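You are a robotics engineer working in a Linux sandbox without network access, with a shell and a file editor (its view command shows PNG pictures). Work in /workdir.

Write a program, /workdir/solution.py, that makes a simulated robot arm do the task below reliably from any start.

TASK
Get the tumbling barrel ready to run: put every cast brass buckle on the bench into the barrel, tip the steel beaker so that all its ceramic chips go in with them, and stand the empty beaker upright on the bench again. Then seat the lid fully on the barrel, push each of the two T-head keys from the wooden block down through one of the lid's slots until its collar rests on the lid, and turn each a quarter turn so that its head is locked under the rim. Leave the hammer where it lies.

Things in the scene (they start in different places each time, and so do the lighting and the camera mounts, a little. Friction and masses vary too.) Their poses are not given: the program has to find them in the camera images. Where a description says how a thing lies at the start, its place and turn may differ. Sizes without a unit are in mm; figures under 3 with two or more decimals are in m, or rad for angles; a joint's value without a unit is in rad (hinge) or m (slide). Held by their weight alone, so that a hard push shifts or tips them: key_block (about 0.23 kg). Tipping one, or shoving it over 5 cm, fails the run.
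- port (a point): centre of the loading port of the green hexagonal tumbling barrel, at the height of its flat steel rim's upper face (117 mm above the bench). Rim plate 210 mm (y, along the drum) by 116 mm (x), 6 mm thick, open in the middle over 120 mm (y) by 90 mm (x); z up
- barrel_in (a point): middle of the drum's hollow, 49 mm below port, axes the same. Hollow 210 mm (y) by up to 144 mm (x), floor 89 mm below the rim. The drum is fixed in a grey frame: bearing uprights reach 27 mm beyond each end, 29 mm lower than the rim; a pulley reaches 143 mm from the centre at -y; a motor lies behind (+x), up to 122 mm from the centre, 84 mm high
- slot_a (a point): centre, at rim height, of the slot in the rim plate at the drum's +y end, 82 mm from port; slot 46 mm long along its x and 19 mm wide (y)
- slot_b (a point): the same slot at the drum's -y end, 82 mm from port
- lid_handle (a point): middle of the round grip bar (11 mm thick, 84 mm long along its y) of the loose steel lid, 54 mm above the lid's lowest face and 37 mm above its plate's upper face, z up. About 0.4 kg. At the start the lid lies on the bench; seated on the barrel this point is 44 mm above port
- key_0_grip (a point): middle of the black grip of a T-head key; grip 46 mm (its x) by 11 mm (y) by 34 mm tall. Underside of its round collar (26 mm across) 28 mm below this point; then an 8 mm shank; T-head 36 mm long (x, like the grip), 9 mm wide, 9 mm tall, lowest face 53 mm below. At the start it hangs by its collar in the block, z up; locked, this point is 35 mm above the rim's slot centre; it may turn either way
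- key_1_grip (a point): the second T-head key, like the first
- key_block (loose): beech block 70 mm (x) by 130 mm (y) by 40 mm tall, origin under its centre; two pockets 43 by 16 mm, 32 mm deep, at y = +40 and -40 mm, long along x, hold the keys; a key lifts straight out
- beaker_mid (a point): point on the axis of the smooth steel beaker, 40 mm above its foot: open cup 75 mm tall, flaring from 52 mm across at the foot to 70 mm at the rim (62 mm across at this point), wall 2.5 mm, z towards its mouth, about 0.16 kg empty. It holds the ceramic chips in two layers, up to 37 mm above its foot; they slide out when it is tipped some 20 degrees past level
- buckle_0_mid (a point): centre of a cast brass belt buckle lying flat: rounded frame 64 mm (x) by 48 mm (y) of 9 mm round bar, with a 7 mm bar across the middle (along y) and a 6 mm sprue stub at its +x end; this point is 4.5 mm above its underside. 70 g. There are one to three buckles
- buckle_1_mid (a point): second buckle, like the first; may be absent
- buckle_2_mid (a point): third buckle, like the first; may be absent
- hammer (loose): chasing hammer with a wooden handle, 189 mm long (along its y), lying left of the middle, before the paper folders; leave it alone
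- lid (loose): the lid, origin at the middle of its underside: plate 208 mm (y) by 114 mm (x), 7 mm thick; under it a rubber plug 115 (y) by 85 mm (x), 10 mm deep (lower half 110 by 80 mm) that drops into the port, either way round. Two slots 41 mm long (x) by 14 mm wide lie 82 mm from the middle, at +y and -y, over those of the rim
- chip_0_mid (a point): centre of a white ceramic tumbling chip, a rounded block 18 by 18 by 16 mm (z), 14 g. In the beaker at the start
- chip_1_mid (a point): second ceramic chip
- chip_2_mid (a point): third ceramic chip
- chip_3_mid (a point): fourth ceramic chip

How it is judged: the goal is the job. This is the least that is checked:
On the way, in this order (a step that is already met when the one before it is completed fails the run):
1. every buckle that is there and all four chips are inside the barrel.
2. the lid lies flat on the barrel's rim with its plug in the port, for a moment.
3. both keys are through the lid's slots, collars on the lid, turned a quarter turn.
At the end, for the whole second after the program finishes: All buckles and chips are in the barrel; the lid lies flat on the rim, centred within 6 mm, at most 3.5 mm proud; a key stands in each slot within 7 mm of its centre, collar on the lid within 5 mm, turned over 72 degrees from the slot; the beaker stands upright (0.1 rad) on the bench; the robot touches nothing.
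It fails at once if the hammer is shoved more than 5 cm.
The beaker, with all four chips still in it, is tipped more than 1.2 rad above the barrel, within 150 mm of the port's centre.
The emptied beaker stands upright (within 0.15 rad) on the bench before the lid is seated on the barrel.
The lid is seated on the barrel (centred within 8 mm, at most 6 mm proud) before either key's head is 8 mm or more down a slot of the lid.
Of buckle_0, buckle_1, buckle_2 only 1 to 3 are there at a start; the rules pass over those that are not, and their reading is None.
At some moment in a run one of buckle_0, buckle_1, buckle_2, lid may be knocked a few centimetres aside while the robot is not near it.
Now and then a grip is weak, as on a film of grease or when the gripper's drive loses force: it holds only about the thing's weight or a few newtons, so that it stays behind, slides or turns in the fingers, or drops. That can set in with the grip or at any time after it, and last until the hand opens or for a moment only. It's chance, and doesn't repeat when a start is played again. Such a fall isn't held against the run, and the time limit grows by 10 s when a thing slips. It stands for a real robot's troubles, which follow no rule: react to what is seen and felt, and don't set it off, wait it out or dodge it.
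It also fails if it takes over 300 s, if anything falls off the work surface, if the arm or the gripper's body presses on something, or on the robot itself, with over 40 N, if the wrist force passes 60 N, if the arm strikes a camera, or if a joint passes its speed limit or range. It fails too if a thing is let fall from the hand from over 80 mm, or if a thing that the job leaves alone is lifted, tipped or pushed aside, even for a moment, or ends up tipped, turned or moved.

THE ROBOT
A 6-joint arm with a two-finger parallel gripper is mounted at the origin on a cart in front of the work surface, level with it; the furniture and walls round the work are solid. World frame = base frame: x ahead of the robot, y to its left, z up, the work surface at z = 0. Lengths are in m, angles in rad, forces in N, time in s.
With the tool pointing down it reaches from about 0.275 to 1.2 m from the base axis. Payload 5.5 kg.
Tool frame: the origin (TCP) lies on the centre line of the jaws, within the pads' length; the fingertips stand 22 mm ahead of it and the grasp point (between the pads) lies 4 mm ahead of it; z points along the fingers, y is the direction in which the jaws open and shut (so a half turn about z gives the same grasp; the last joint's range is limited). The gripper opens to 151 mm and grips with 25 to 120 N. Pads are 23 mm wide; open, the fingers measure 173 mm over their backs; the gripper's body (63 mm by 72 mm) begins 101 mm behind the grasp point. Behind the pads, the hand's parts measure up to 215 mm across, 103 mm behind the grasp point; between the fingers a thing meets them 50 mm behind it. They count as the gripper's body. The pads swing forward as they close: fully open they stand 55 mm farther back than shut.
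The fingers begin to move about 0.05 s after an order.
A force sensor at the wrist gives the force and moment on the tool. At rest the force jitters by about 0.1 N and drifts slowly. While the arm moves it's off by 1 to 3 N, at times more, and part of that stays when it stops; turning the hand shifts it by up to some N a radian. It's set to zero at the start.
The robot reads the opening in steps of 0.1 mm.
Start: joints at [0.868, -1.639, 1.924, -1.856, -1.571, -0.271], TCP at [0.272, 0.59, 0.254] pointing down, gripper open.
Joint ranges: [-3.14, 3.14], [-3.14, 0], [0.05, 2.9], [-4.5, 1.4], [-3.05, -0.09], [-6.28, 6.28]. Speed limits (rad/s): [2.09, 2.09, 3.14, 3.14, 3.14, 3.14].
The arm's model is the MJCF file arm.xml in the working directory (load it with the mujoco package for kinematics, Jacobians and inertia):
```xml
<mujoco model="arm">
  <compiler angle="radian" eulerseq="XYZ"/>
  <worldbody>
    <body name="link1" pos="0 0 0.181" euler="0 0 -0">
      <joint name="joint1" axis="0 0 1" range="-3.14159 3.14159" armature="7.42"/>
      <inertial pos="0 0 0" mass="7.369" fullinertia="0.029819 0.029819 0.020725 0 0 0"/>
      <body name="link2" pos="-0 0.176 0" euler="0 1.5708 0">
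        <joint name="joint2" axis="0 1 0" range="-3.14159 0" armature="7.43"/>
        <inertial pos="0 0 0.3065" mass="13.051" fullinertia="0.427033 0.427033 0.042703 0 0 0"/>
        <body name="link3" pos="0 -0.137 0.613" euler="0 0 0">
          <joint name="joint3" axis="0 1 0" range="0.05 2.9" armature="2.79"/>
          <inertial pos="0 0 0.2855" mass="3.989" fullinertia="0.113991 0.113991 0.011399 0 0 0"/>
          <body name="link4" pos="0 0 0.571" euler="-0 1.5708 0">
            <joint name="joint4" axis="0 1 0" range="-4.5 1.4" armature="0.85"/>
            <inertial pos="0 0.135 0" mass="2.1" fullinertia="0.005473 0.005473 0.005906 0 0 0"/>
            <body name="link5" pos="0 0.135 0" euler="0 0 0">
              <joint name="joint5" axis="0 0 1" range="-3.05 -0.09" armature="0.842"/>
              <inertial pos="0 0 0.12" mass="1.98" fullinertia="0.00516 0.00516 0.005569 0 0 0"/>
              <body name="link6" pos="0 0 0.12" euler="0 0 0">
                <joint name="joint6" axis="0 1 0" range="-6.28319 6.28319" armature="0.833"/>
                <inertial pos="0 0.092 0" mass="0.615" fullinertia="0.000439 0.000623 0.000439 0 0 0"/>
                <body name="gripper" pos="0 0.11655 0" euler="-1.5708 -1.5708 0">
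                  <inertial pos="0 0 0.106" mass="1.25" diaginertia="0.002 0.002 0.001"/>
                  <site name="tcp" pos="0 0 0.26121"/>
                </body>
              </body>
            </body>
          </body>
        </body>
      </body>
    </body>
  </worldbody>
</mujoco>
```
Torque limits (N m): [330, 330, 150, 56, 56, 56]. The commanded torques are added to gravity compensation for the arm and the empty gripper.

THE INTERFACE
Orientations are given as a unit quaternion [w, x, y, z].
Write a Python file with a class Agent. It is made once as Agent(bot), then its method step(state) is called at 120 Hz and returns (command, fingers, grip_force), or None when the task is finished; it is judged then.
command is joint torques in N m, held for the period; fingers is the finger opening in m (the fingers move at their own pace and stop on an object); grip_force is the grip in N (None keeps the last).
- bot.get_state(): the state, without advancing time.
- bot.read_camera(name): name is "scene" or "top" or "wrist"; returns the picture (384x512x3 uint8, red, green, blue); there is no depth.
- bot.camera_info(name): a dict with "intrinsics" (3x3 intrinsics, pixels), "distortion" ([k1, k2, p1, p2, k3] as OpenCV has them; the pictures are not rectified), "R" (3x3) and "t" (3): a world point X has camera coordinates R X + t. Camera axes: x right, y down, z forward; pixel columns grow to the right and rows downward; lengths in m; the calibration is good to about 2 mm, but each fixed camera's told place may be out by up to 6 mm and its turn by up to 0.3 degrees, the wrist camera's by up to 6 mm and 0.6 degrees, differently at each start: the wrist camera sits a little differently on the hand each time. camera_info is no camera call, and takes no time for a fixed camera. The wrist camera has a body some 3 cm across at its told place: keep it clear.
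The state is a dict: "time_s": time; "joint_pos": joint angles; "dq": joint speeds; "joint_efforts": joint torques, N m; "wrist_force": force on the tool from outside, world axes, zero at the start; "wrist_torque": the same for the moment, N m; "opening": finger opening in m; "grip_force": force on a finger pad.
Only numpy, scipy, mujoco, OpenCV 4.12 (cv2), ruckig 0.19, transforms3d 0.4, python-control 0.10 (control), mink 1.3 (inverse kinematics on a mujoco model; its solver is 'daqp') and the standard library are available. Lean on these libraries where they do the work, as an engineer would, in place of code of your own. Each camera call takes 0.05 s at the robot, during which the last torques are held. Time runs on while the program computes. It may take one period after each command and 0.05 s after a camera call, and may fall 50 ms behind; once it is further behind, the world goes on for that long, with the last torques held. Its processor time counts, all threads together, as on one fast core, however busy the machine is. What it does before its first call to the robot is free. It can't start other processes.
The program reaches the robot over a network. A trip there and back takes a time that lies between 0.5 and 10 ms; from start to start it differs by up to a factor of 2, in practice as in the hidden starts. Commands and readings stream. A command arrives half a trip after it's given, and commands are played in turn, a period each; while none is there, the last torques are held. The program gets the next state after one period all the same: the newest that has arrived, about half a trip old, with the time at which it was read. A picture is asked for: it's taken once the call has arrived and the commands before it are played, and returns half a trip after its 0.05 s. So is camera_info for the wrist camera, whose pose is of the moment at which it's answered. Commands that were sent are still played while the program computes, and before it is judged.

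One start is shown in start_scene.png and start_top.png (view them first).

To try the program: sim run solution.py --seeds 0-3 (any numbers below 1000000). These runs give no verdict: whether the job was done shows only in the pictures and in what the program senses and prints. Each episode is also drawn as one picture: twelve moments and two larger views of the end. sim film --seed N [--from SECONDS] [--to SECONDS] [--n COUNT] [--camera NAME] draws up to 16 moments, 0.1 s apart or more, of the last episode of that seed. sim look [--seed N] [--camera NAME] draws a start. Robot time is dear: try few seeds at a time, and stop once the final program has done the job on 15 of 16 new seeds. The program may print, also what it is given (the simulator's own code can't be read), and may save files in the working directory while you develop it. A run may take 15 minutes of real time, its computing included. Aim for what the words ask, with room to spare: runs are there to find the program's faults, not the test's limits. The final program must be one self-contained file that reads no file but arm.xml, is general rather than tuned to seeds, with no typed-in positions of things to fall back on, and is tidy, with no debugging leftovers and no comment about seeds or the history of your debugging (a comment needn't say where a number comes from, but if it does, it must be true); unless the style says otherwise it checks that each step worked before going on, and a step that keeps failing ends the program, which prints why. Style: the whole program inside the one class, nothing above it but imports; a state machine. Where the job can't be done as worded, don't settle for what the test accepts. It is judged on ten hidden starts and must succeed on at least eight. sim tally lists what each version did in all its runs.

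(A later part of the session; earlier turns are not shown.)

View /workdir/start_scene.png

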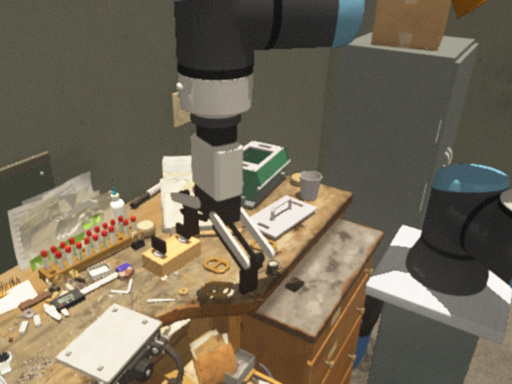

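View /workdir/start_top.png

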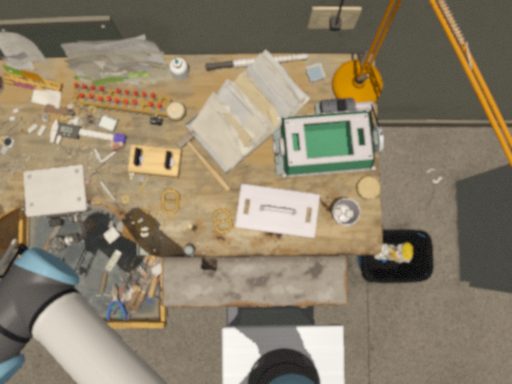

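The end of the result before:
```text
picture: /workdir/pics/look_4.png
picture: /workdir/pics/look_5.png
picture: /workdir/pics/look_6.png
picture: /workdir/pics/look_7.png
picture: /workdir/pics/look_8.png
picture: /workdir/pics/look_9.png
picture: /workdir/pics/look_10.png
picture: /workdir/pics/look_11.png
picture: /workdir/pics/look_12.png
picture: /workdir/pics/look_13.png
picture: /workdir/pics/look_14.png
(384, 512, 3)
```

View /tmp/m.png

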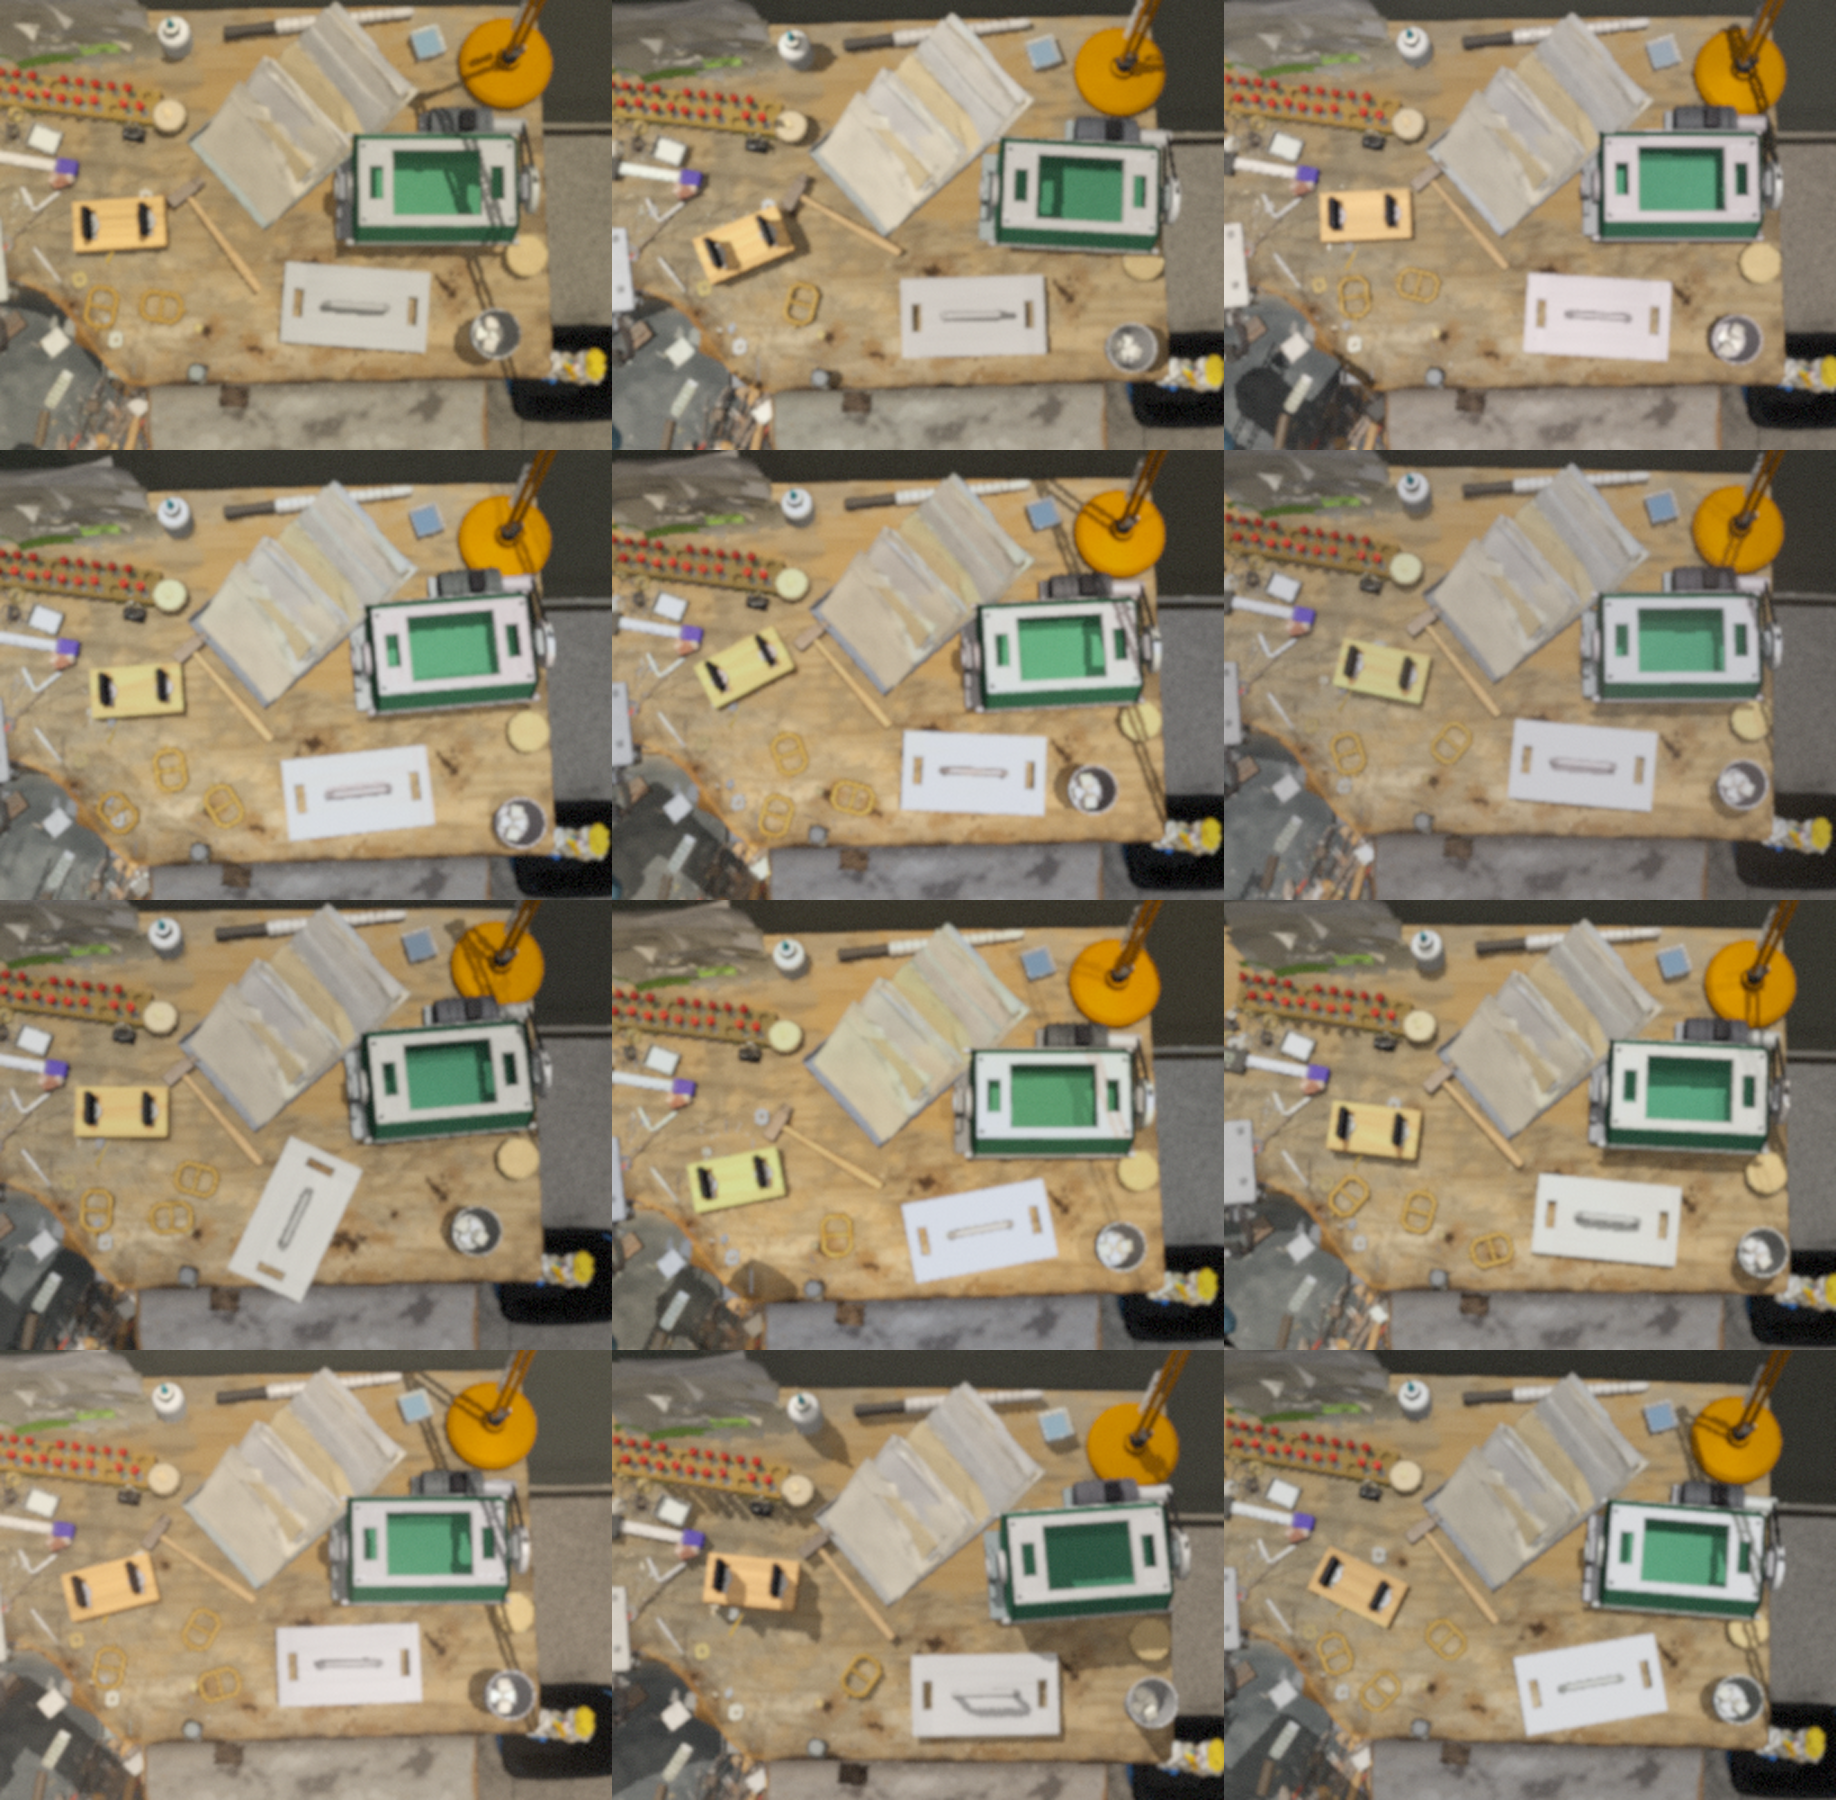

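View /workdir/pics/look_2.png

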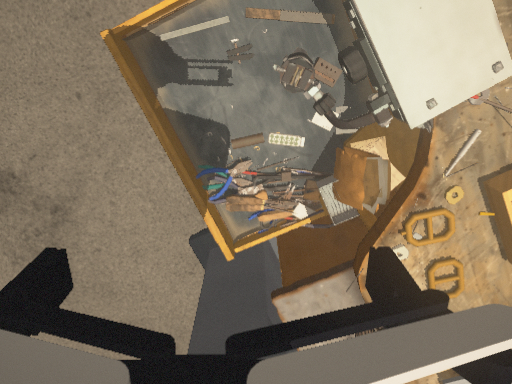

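```bash
mkdir -p /workdir/dev /workdir/data; cd /workdir; cat > dev/e0.py <<'E'
import numpy as np, mujoco, cv2, pickle
class Agent:
    def __init__(s,bot):
        s.bot=bot
        m=mujoco.MjModel.from_xml_path('arm.xml');d=mujoco.MjData(m)
        st=bot.get_state();print(st)
        d.qpos[:]=st['joint_pos'];mujoco.mj_forward(m,d)
        p=d.site_xpos[0];R=d.site_xmat[0].reshape(3,3)
        np.set_printoptions(precision=4,suppress=True)
        print(p,R)
        for n in ['scene','top','wrist']:
            c=bot.camera_info(n);print(n,c);Rc=np.array(c['R']);C=-Rc.T@np.array(c['t']);print('C',C)
        print('in tool',R.T@(C-p),R.T@Rc.T)
    def step(s,st): return None
E
sim run dev/e0.py --seeds 1
```

```text
seed 1: ran (1.3 s)
  peaks (forces smoothed over 0.04 s; joint_speed as a share of its limit): {'wrist_N': 0.05, 'joint_speed': 0.0}
  printed:
    {'time_s': 0.0, 'joint_pos': array([ 0.86800105, -1.63832882,  1.92515612, -1.85599549, -1.57079823,
           -0.27099711]), 'dq': array([-2.28926201e-04,  2.39935341e-04, -1.05496482e-03, -5.74074455e-05,
            1.32337174e-03,  1.02267343e-03]), 'joint_efforts': array([ 4.00319687e-02, -4.04494086e+01, -4.71478719e+01, -4.55592442e+00,
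            3.47904553e-02,  3.59355576e-02]), 'wrist_force': array([0., 0., 0.]), 'wrist_torque': array([0.00925923, 0.00617247, 0.00348898]), 'grip_force': 0.0, 'opening': 0.150855}
    [0.2716 0.5899 0.2531] [[ 0.4185  0.9082 -0.0011]
     [ 0.9082 -0.4185 -0.0013]
     [-0.0016 -0.0004 -1.    ]]
    scene {'intrinsics': array([[462.485 ,   0.    , 251.7134],
           [  0.    , 462.485 , 194.7205],
           [  0.    ,   0.    ,   1.    ]]), 'distortion': array([0.0028, 0.    , 0.    , 0.    , 0.    ]), 'R': array([[-0.8634, -0.5044, -0.0045],
           [-0.2387,  0.4165, -0.8773],
           [ 0.4444, -0.7564, -0.48  ]]), 't': array([0.5099, 0.1572, 1.1393])}
    C [-0.0285  1.0534  0.6871]
    top {'intrinsics': array([[538.4721,   0.    , 252.7827],
           [  0.    , 538.4721, 190.1416],
           [  0.    ,   0.    ,   1.    ]]), 'distortion': array([-0.1267,  0.    ,  0.    ,  0.    ,  0.    ]), 'R': array([[-0.0193, -0.9998,  0.0051],
           [-0.9967,  0.0188, -0.0784],
           [ 0.0782, -0.0066, -0.9969]]), 't': array([0.0945, 0.4891, 1.3647])}
    C [0.3826 0.0943 1.3983]
    wrist {'intrinsics': array([[379.1504,   0.    , 253.3457],
           [  0.    , 379.1504, 198.8022],
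           [  0.    ,   0.    ,   1.    ]]), 'distortion': array([0.0073, 0.    , 0.    , 0.    , 0.    ]), 'R': array([[ 0.9083, -0.4184, -0.0012],
           [-0.3889, -0.8453,  0.3662],
           [-0.1542, -0.3322, -0.9305]]), 't': array([-0.012 ,  0.5309,  0.6968])}
    C [0.3249 0.6752 0.4539]
    in tool [ 0.0995  0.0126 -0.201 ] [[ 0.0001 -0.9311 -0.3648]
     [ 1.      0.0004 -0.0007]
     [ 0.0008 -0.3648  0.9311]]
1 run
```

```bash
cd /workdir; cat > dev/e1.py <<'E'
import numpy as np, mujoco, cv2, pickle, ruckig
from scipy.interpolate import CubicSpline
from scipy.spatial.transform import Rotation
class Agent:
    def __init__(s,bot):
        s.bot=bot
        s.m=mujoco.MjModel.from_xml_path('arm.xml');s.d=mujoco.MjData(s.m)
        s.st=bot.get_state()
        s.q=s.st['joint_pos'].copy();s.v=np.zeros(6);s.a=np.zeros(6);s.I=np.zeros(6)
        p,R=s.fk(s.q);s.pose=np.r_[p,np.arctan2(R[1,0],R[0,0]),0,0]
        s.f=0.151;s.g=40;s.log=[];s.shots=[];s.gen=s.run()
    def fk(s,q):
        s.d.qpos[:]=q;mujoco.mj_kinematics(s.m,s.d);mujoco.mj_comPos(s.m,s.d)
        return s.d.site_xpos[0].copy(),s.d.site_xmat[0].reshape(3,3).copy()
    def rot(s,a): return Rotation.from_euler('ZYZ',a).as_matrix()@np.diag([1,-1,-1.])
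    def ik(s,pose,q):
        R=s.rot(pose[3:]);J=np.zeros((6,6));q=q.copy()
        for _ in range(20):
            p,Rq=s.fk(q);e=np.r_[pose[:3]-p,Rotation.from_matrix(R@Rq.T).as_rotvec()]
            if abs(e).max()<1e-6:return q
            mujoco.mj_jacSite(s.m,s.d,J[:3],J[3:],0);q+=np.linalg.solve(J,e)
        raise RuntimeError
    def move(s,goal,speed=0.35,until=None):
        goal=np.array(goal,float);start=s.pose.copy();u=np.linspace(0,1,15);qs=[s.q]
        for k in u[1:]:qs.append(s.ik(start+k*(goal-start),qs[-1]))
        sp=CubicSpline(u,qs);L=max(np.linalg.norm(goal[:3]-start[:3]),1e-4);dq=max(abs(sp(u,1)).max(),1e-4)
        inp=ruckig.InputParameter(1);inp.target_position=[1.];inp.max_velocity=[min(speed/L,1.3/dq)];A=min(1/L,3/dq);inp.max_acceleration=[A];inp.max_jerk=[A*8]
        tr=ruckig.Trajectory(1);ruckig.Ruckig(1).calculate(inp,tr)
        yield
        t0=s.st['time_s']
        while True:
            t=min(s.st['time_s']-t0,tr.duration);(x,),(v,),(a,)=tr.at_time(t)
            s.q=sp(x);s.v=sp(x,1)*v;s.a=sp(x,1)*a+sp(x,2)*v*v;s.pose=start+x*(goal-start)
            if t>=tr.duration or (until and until()):break
            yield
        s.v=np.zeros(6);s.a=np.zeros(6)
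    def wait(s,T):
        t=s.st['time_s']+T
        while s.st['time_s']<t:yield
    def shot(s,names=('wrist',)):
        yield from s.wait(0.4)
        for n in names:
            q=s.st['joint_pos'].copy();im=s.bot.read_camera(n);c=s.bot.camera_info(n)
            s.shots.append(dict(n=n,im=im,c=c,q=q,op=s.st['opening'],pose=s.pose.copy()));yield from s.wait(0.1)
    def run(s):
        yield from s.shot(('top','scene','wrist'))
        pi=np.pi
        for P in [[.45,.25,.25,pi/2,0,0],[.45,.2,.15,0,0,0],[.45,.2,.12,pi,0,0],[.58,.25,.15,pi,0,0],[.45,.03,.2,pi,0,0],[.42,-.12,.2,pi,0,0],[.57,-.07,.25,pi,0,0],[.57,-.07,.25,pi/2,0,0],[.57,-.07,.25,0,0,0],[.57,-.07,.25,-pi/2,0,0],[.55,.1,.3,-pi/2,0,0],[.55,.1,.3,-pi/2,-1.3,0],[.45,.1,.3,-pi/2-.3,-1.3,0],[.6,.1,.3,-pi/2,-1.3,pi],[.6,.1,.45,-pi/2,-1.3,0],[.5,.3,.3,-pi/2,0,0]]:
            yield from s.move(P);yield from s.shot()
        yield from s.move([.35,.55,.15,-pi/4+.3,0,0])
        for f in [.151,.1,.07,.048,.02,0]:
            s.f=f;yield from s.wait(.8);yield from s.shot(('wrist','scene'))
        pickle.dump((s.shots,s.log),open('data/e1.pkl','wb'))
    def step(s,st):
        s.st=st
        try:next(s.gen)
        except StopIteration:return None
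        q,dq=st['joint_pos'],st['dq'];e=s.q-q
        s.d.qpos[:]=q;s.d.qvel[:]=s.v;s.m.opt.gravity[:]=0;mujoco.mj_forward(s.m,s.d)
        M=np.zeros((6,6));mujoco.mj_fullM(s.m,M,s.d.qM) if hasattr(s.d,'qM') else mujoco.mj_fullM(s.m,s.d,M)
        w=22;s.I+=M@(e*w*w*5)/120
        tau=M@(s.a+w*w*e+1.7*w*(s.v-dq))+s.d.qfrc_bias+s.I
        s.log.append(np.r_[st['time_s'],q,dq,s.q,s.v,s.a,tau,st['wrist_force'],st['wrist_torque'],st['opening'],st['grip_force'],s.f,tau-M@s.a-s.d.qfrc_bias])
        return tau,s.f,s.g
E
python -c "
import mujoco;print(mujoco.__version__, mujoco.mj_fullM.__doc__)"; python -c "import matplotlib"
```

```text
3.10.0 mj_fullM(m: mujoco._structs.MjModel, d: mujoco._structs.MjData, dst: typing.Annotated[numpy.typing.NDArray[numpy.float64], "[m, n]", "flags.writeable", "flags.c_contiguous"]) -> None

Convert sparse inertia matrix into full (i.e. dense) matrix.
```

```bash
cd /workdir; sed -i 's/mujoco.mj_fullM(s.m,M,s.d.qM) if hasattr(s.d,.qM.) else //' dev/e1.py; time sim run dev/e1.py --seeds 4; python -c "
import pickle,cv2,numpy as np
S,L=pickle.load(open('data/e1.pkl','rb'))
ims=[s['im'][...,::-1] for s in S[3:19]]
cv2.imwrite('/tmp/m.png',np.vstack([np.hstack(ims[i:i+4]) for i in range(0,16,4)]))
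ims=[s['im'][...,::-1] for s in S[19:]]
cv2.imwrite('/tmp/m2.png',np.vstack([np.hstack(ims[i:i+4]) for i in range(0,12,4)]))
import matplotlib.pyplot as P
L=np.array(L);f,a=P.subplots(6,3,figsize=(20,12))
for j in range(6):
  a[j,0].plot(L[:,0],1e3*(L[:,13+j]-L[:,1+j]));a[j,1].plot(L[:,19+j],L[:,46+j],'.',ms=1);a[j,2].plot(L[:,0],L[:,37+j])
P.tight_layout();P.savefig('/tmp/p.png')
"
```

View /tmp/m.png

View /tmp/m2.png

View /tmp/p.png

```text
seed 4: ran (47.91 s)
  peaks (forces smoothed over 0.04 s; joint_speed as a share of its limit): {'wrist_N': 1.88, 'joint_speed': 0.41}
seed 4 drawn, picture: /workdir/pics/film_2_4.png
1 run

real	1m16.432s
user	0m0.027s
sys	0m0.008s
```

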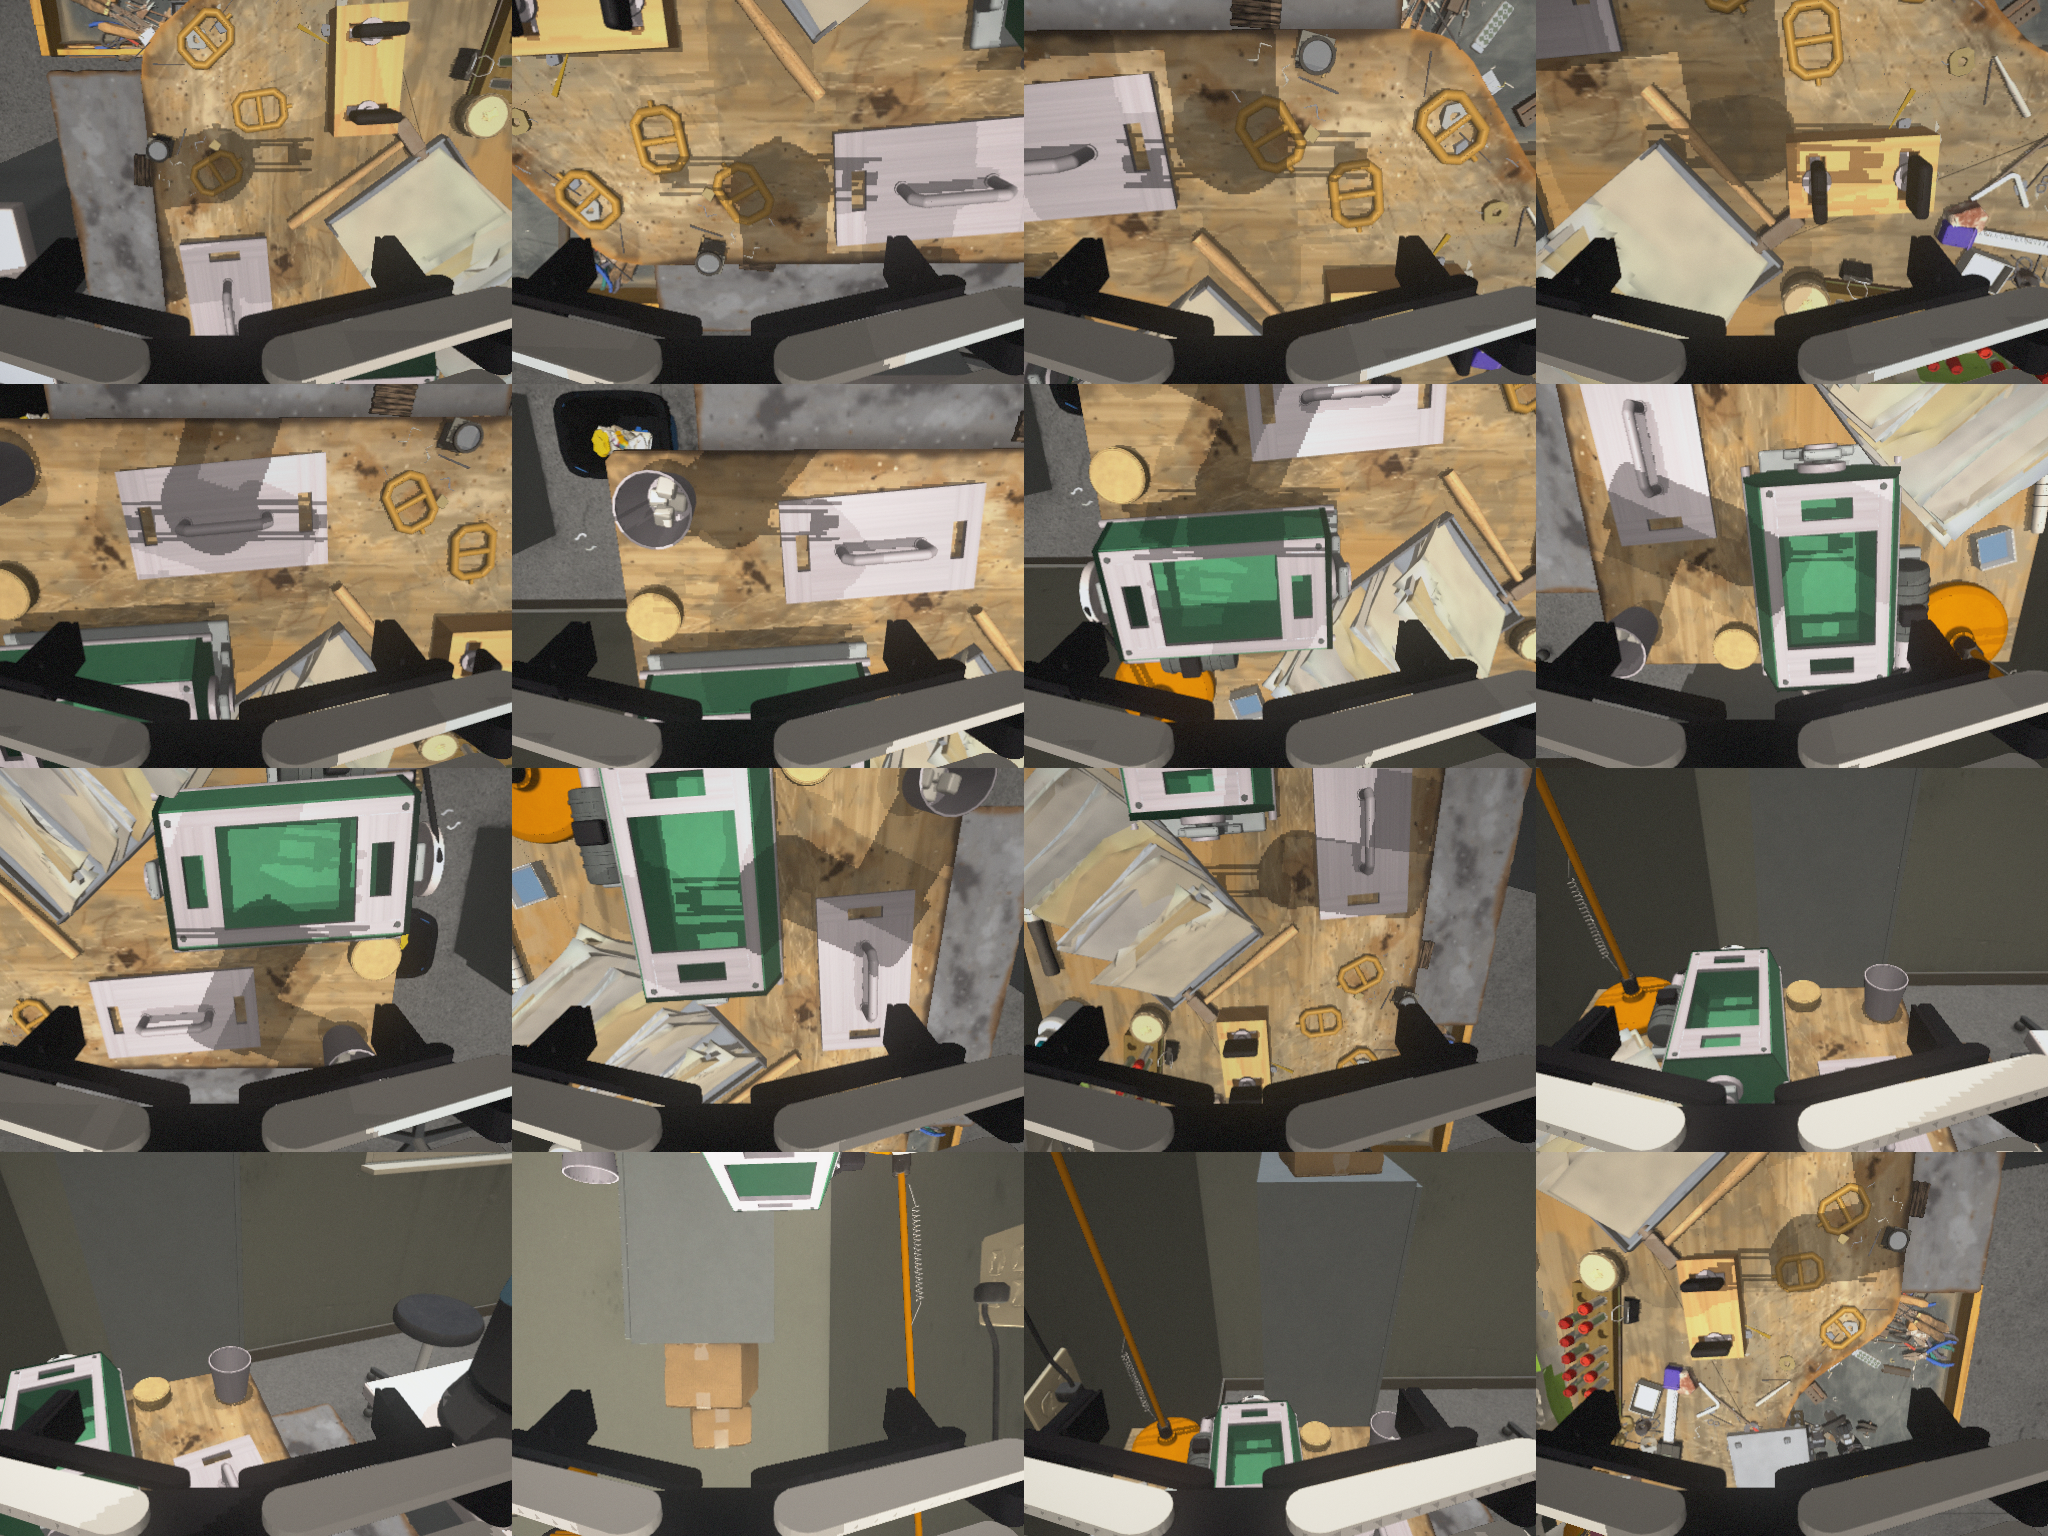

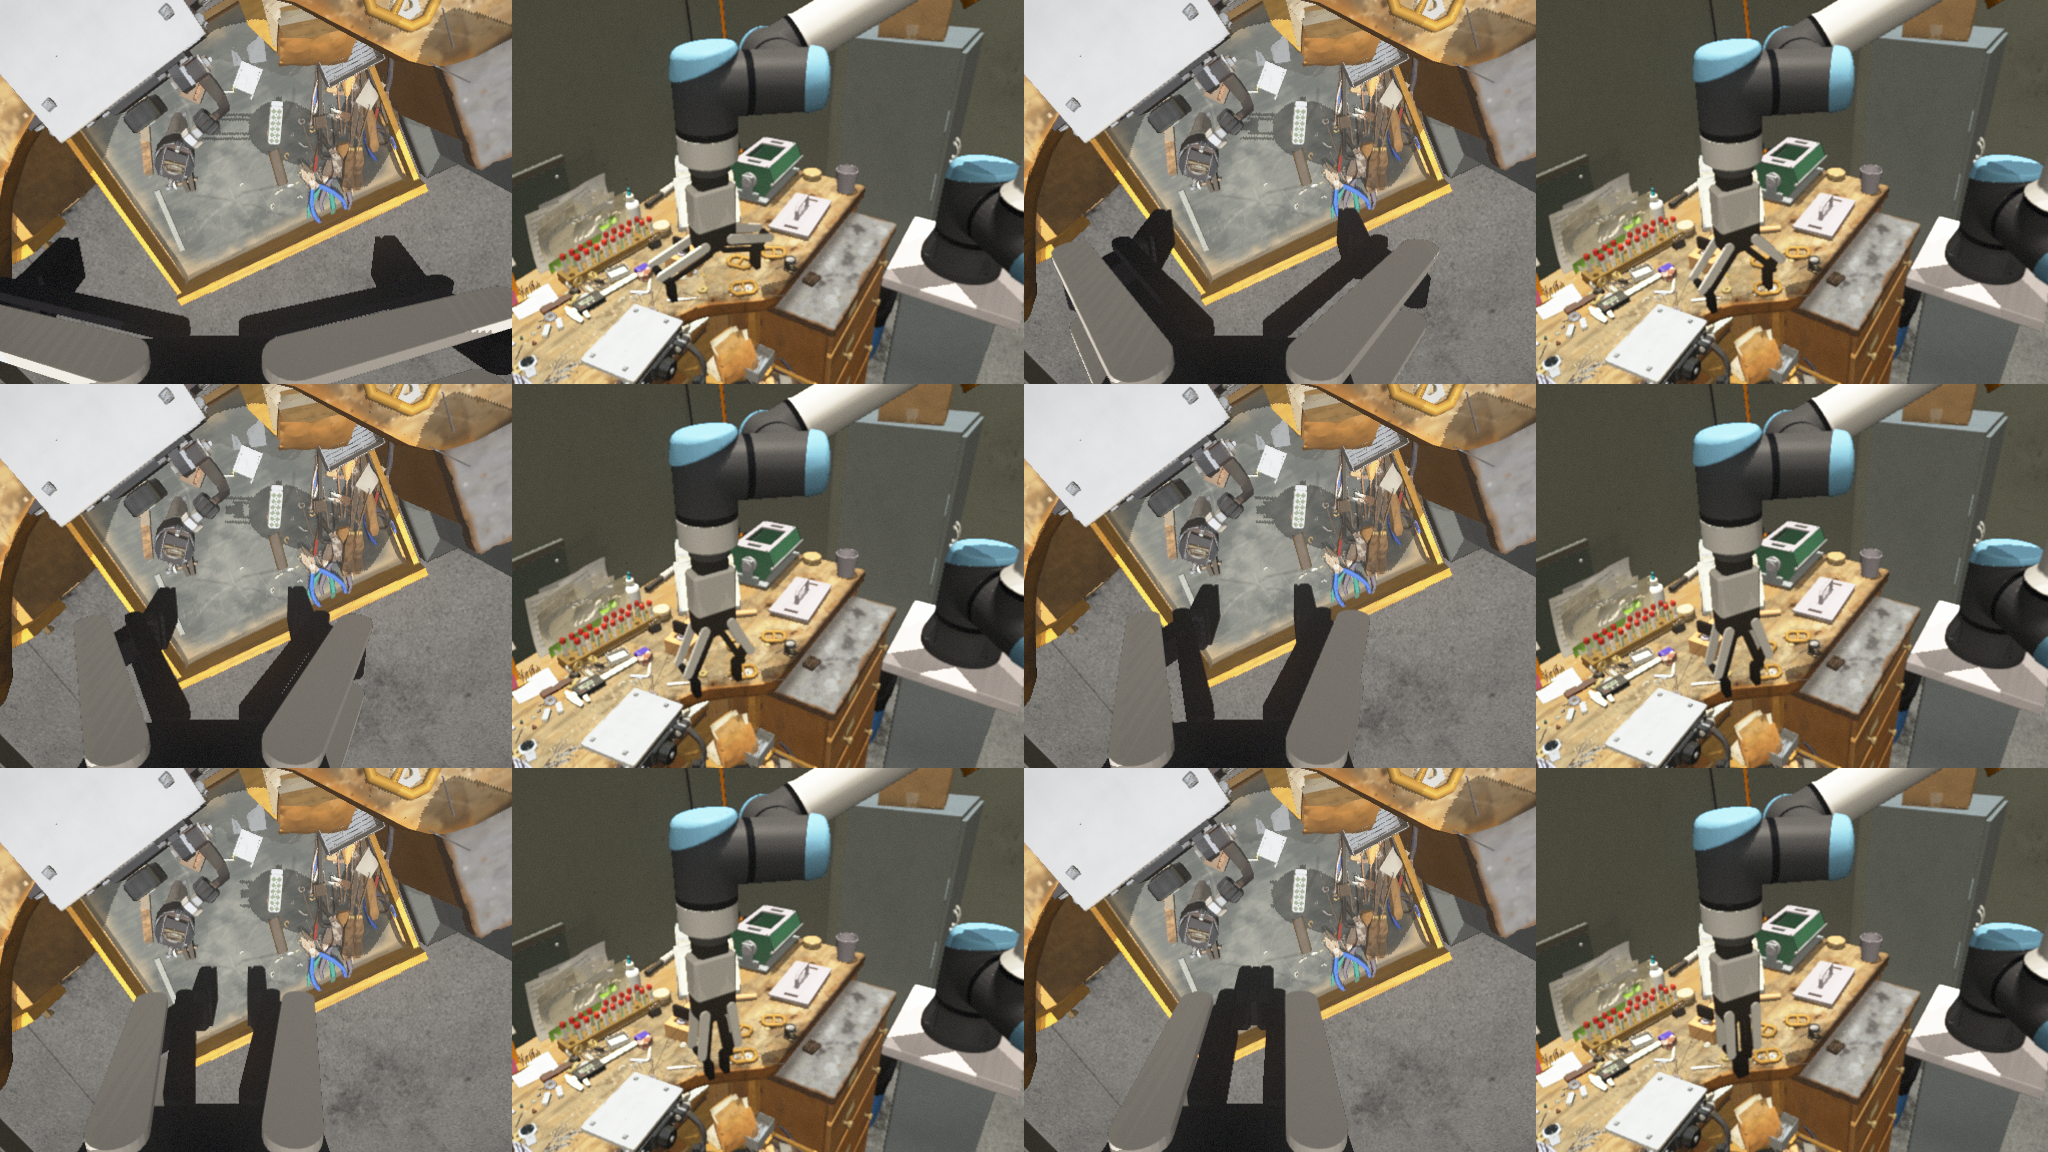

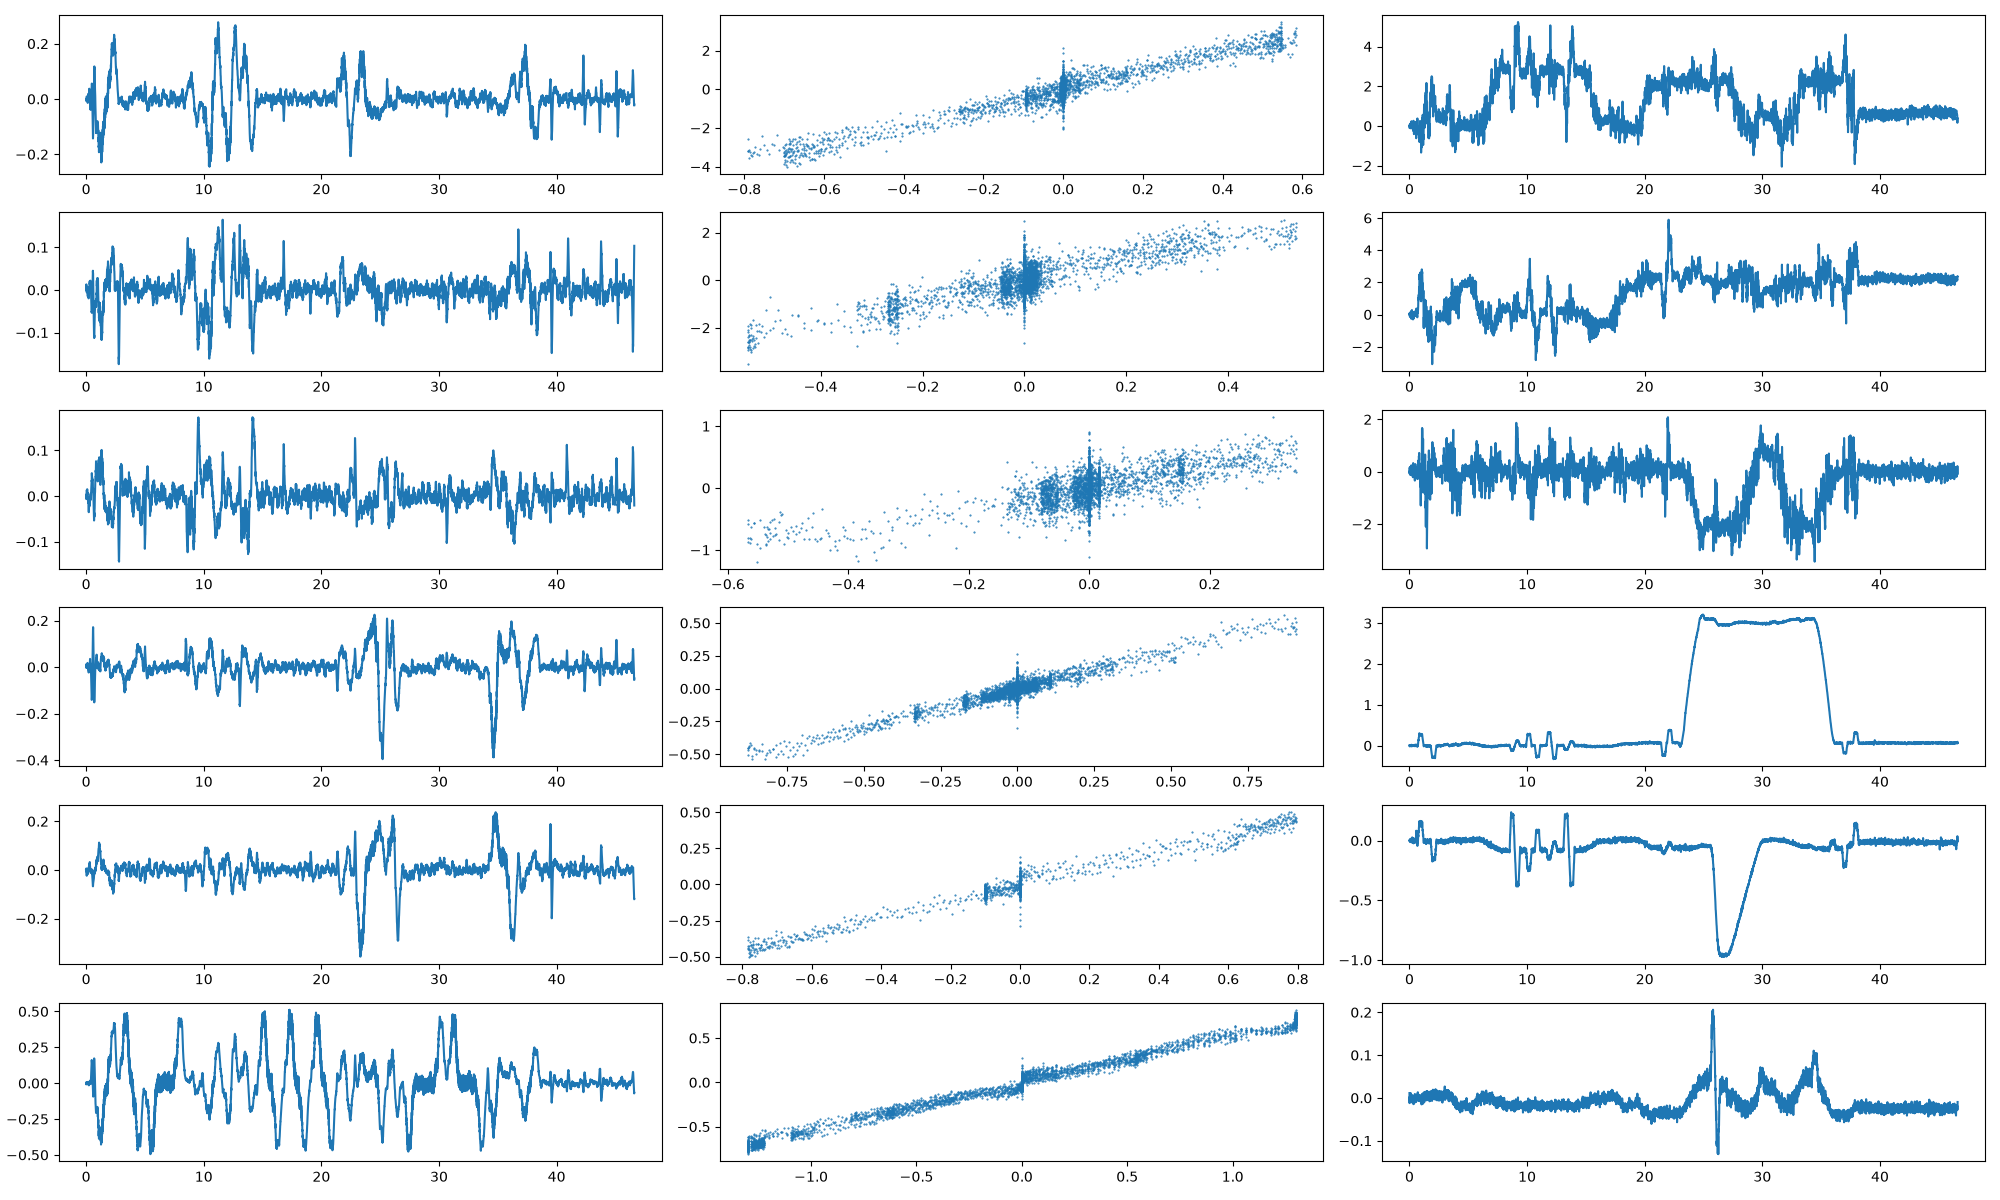

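```bash
cd /workdir; cat > dev/z.py <<'E'
import pickle,cv2,numpy as np
S,L=pickle.load(open('data/e1.pkl','rb'))
def crop(i,x,y,w=128,h=96): return S[i]['im'][y:y+h,x:x+w]
cs=[crop(6,215,0),crop(5,190,90),crop(6,255,125,160,120),crop(8,95,75),crop(11,250,30,200,150),crop(7,100,60,240,180)]
rows=[]
for c in cs:
    c=cv2.resize(c,(512,384),interpolation=cv2.INTER_CUBIC);l=np.log(c.astype(np.float32)+8)
    g=lambda a,lo,hi:cv2.cvtColor(np.clip((a-lo)/(hi-lo)*255,0,255).astype(np.uint8),cv2.COLOR_GRAY2BGR)
    rows.append(np.hstack([c[...,::-1],g(l[...,2]-(l[...,0]+l[...,1])/2,-1.3,.2),g(l[...,0]-l[...,1],-.8,.5)]))
cv2.imwrite('/tmp/m.png',np.vstack(rows[:3]));cv2.imwrite('/tmp/m2.png',np.vstack(rows[3:]))
L=np.array(L);t=L[:,0]
k=np.where(np.diff(L[:,45])!=0)[0]
for i in k: print(L[i:i+80:6,43].round(4))
E
python dev/z.py
```

View /tmp/m.png

View /tmp/m2.png

```text
[0.1509 0.1509 0.1472 0.1418 0.1355 0.1283 0.1201 0.1113 0.1018 0.1
 0.1    0.1    0.1    0.1   ]
[0.1    0.1    0.0949 0.087  0.079  0.0713 0.0701 0.0699 0.0699 0.0699
 0.0699 0.0699 0.0699 0.0699]
[0.0699 0.0699 0.065  0.0571 0.0494 0.048  0.048  0.048  0.048  0.048
 0.048  0.048  0.048  0.048 ]
[0.048  0.048  0.0429 0.035  0.027  0.0206 0.02   0.02   0.02   0.02
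 0.02   0.02   0.02   0.02  ]
[0.02   0.02   0.0149 0.007  0.0006 0.     0.     0.     0.     0.
 0.     0.     0.     0.    ]
```

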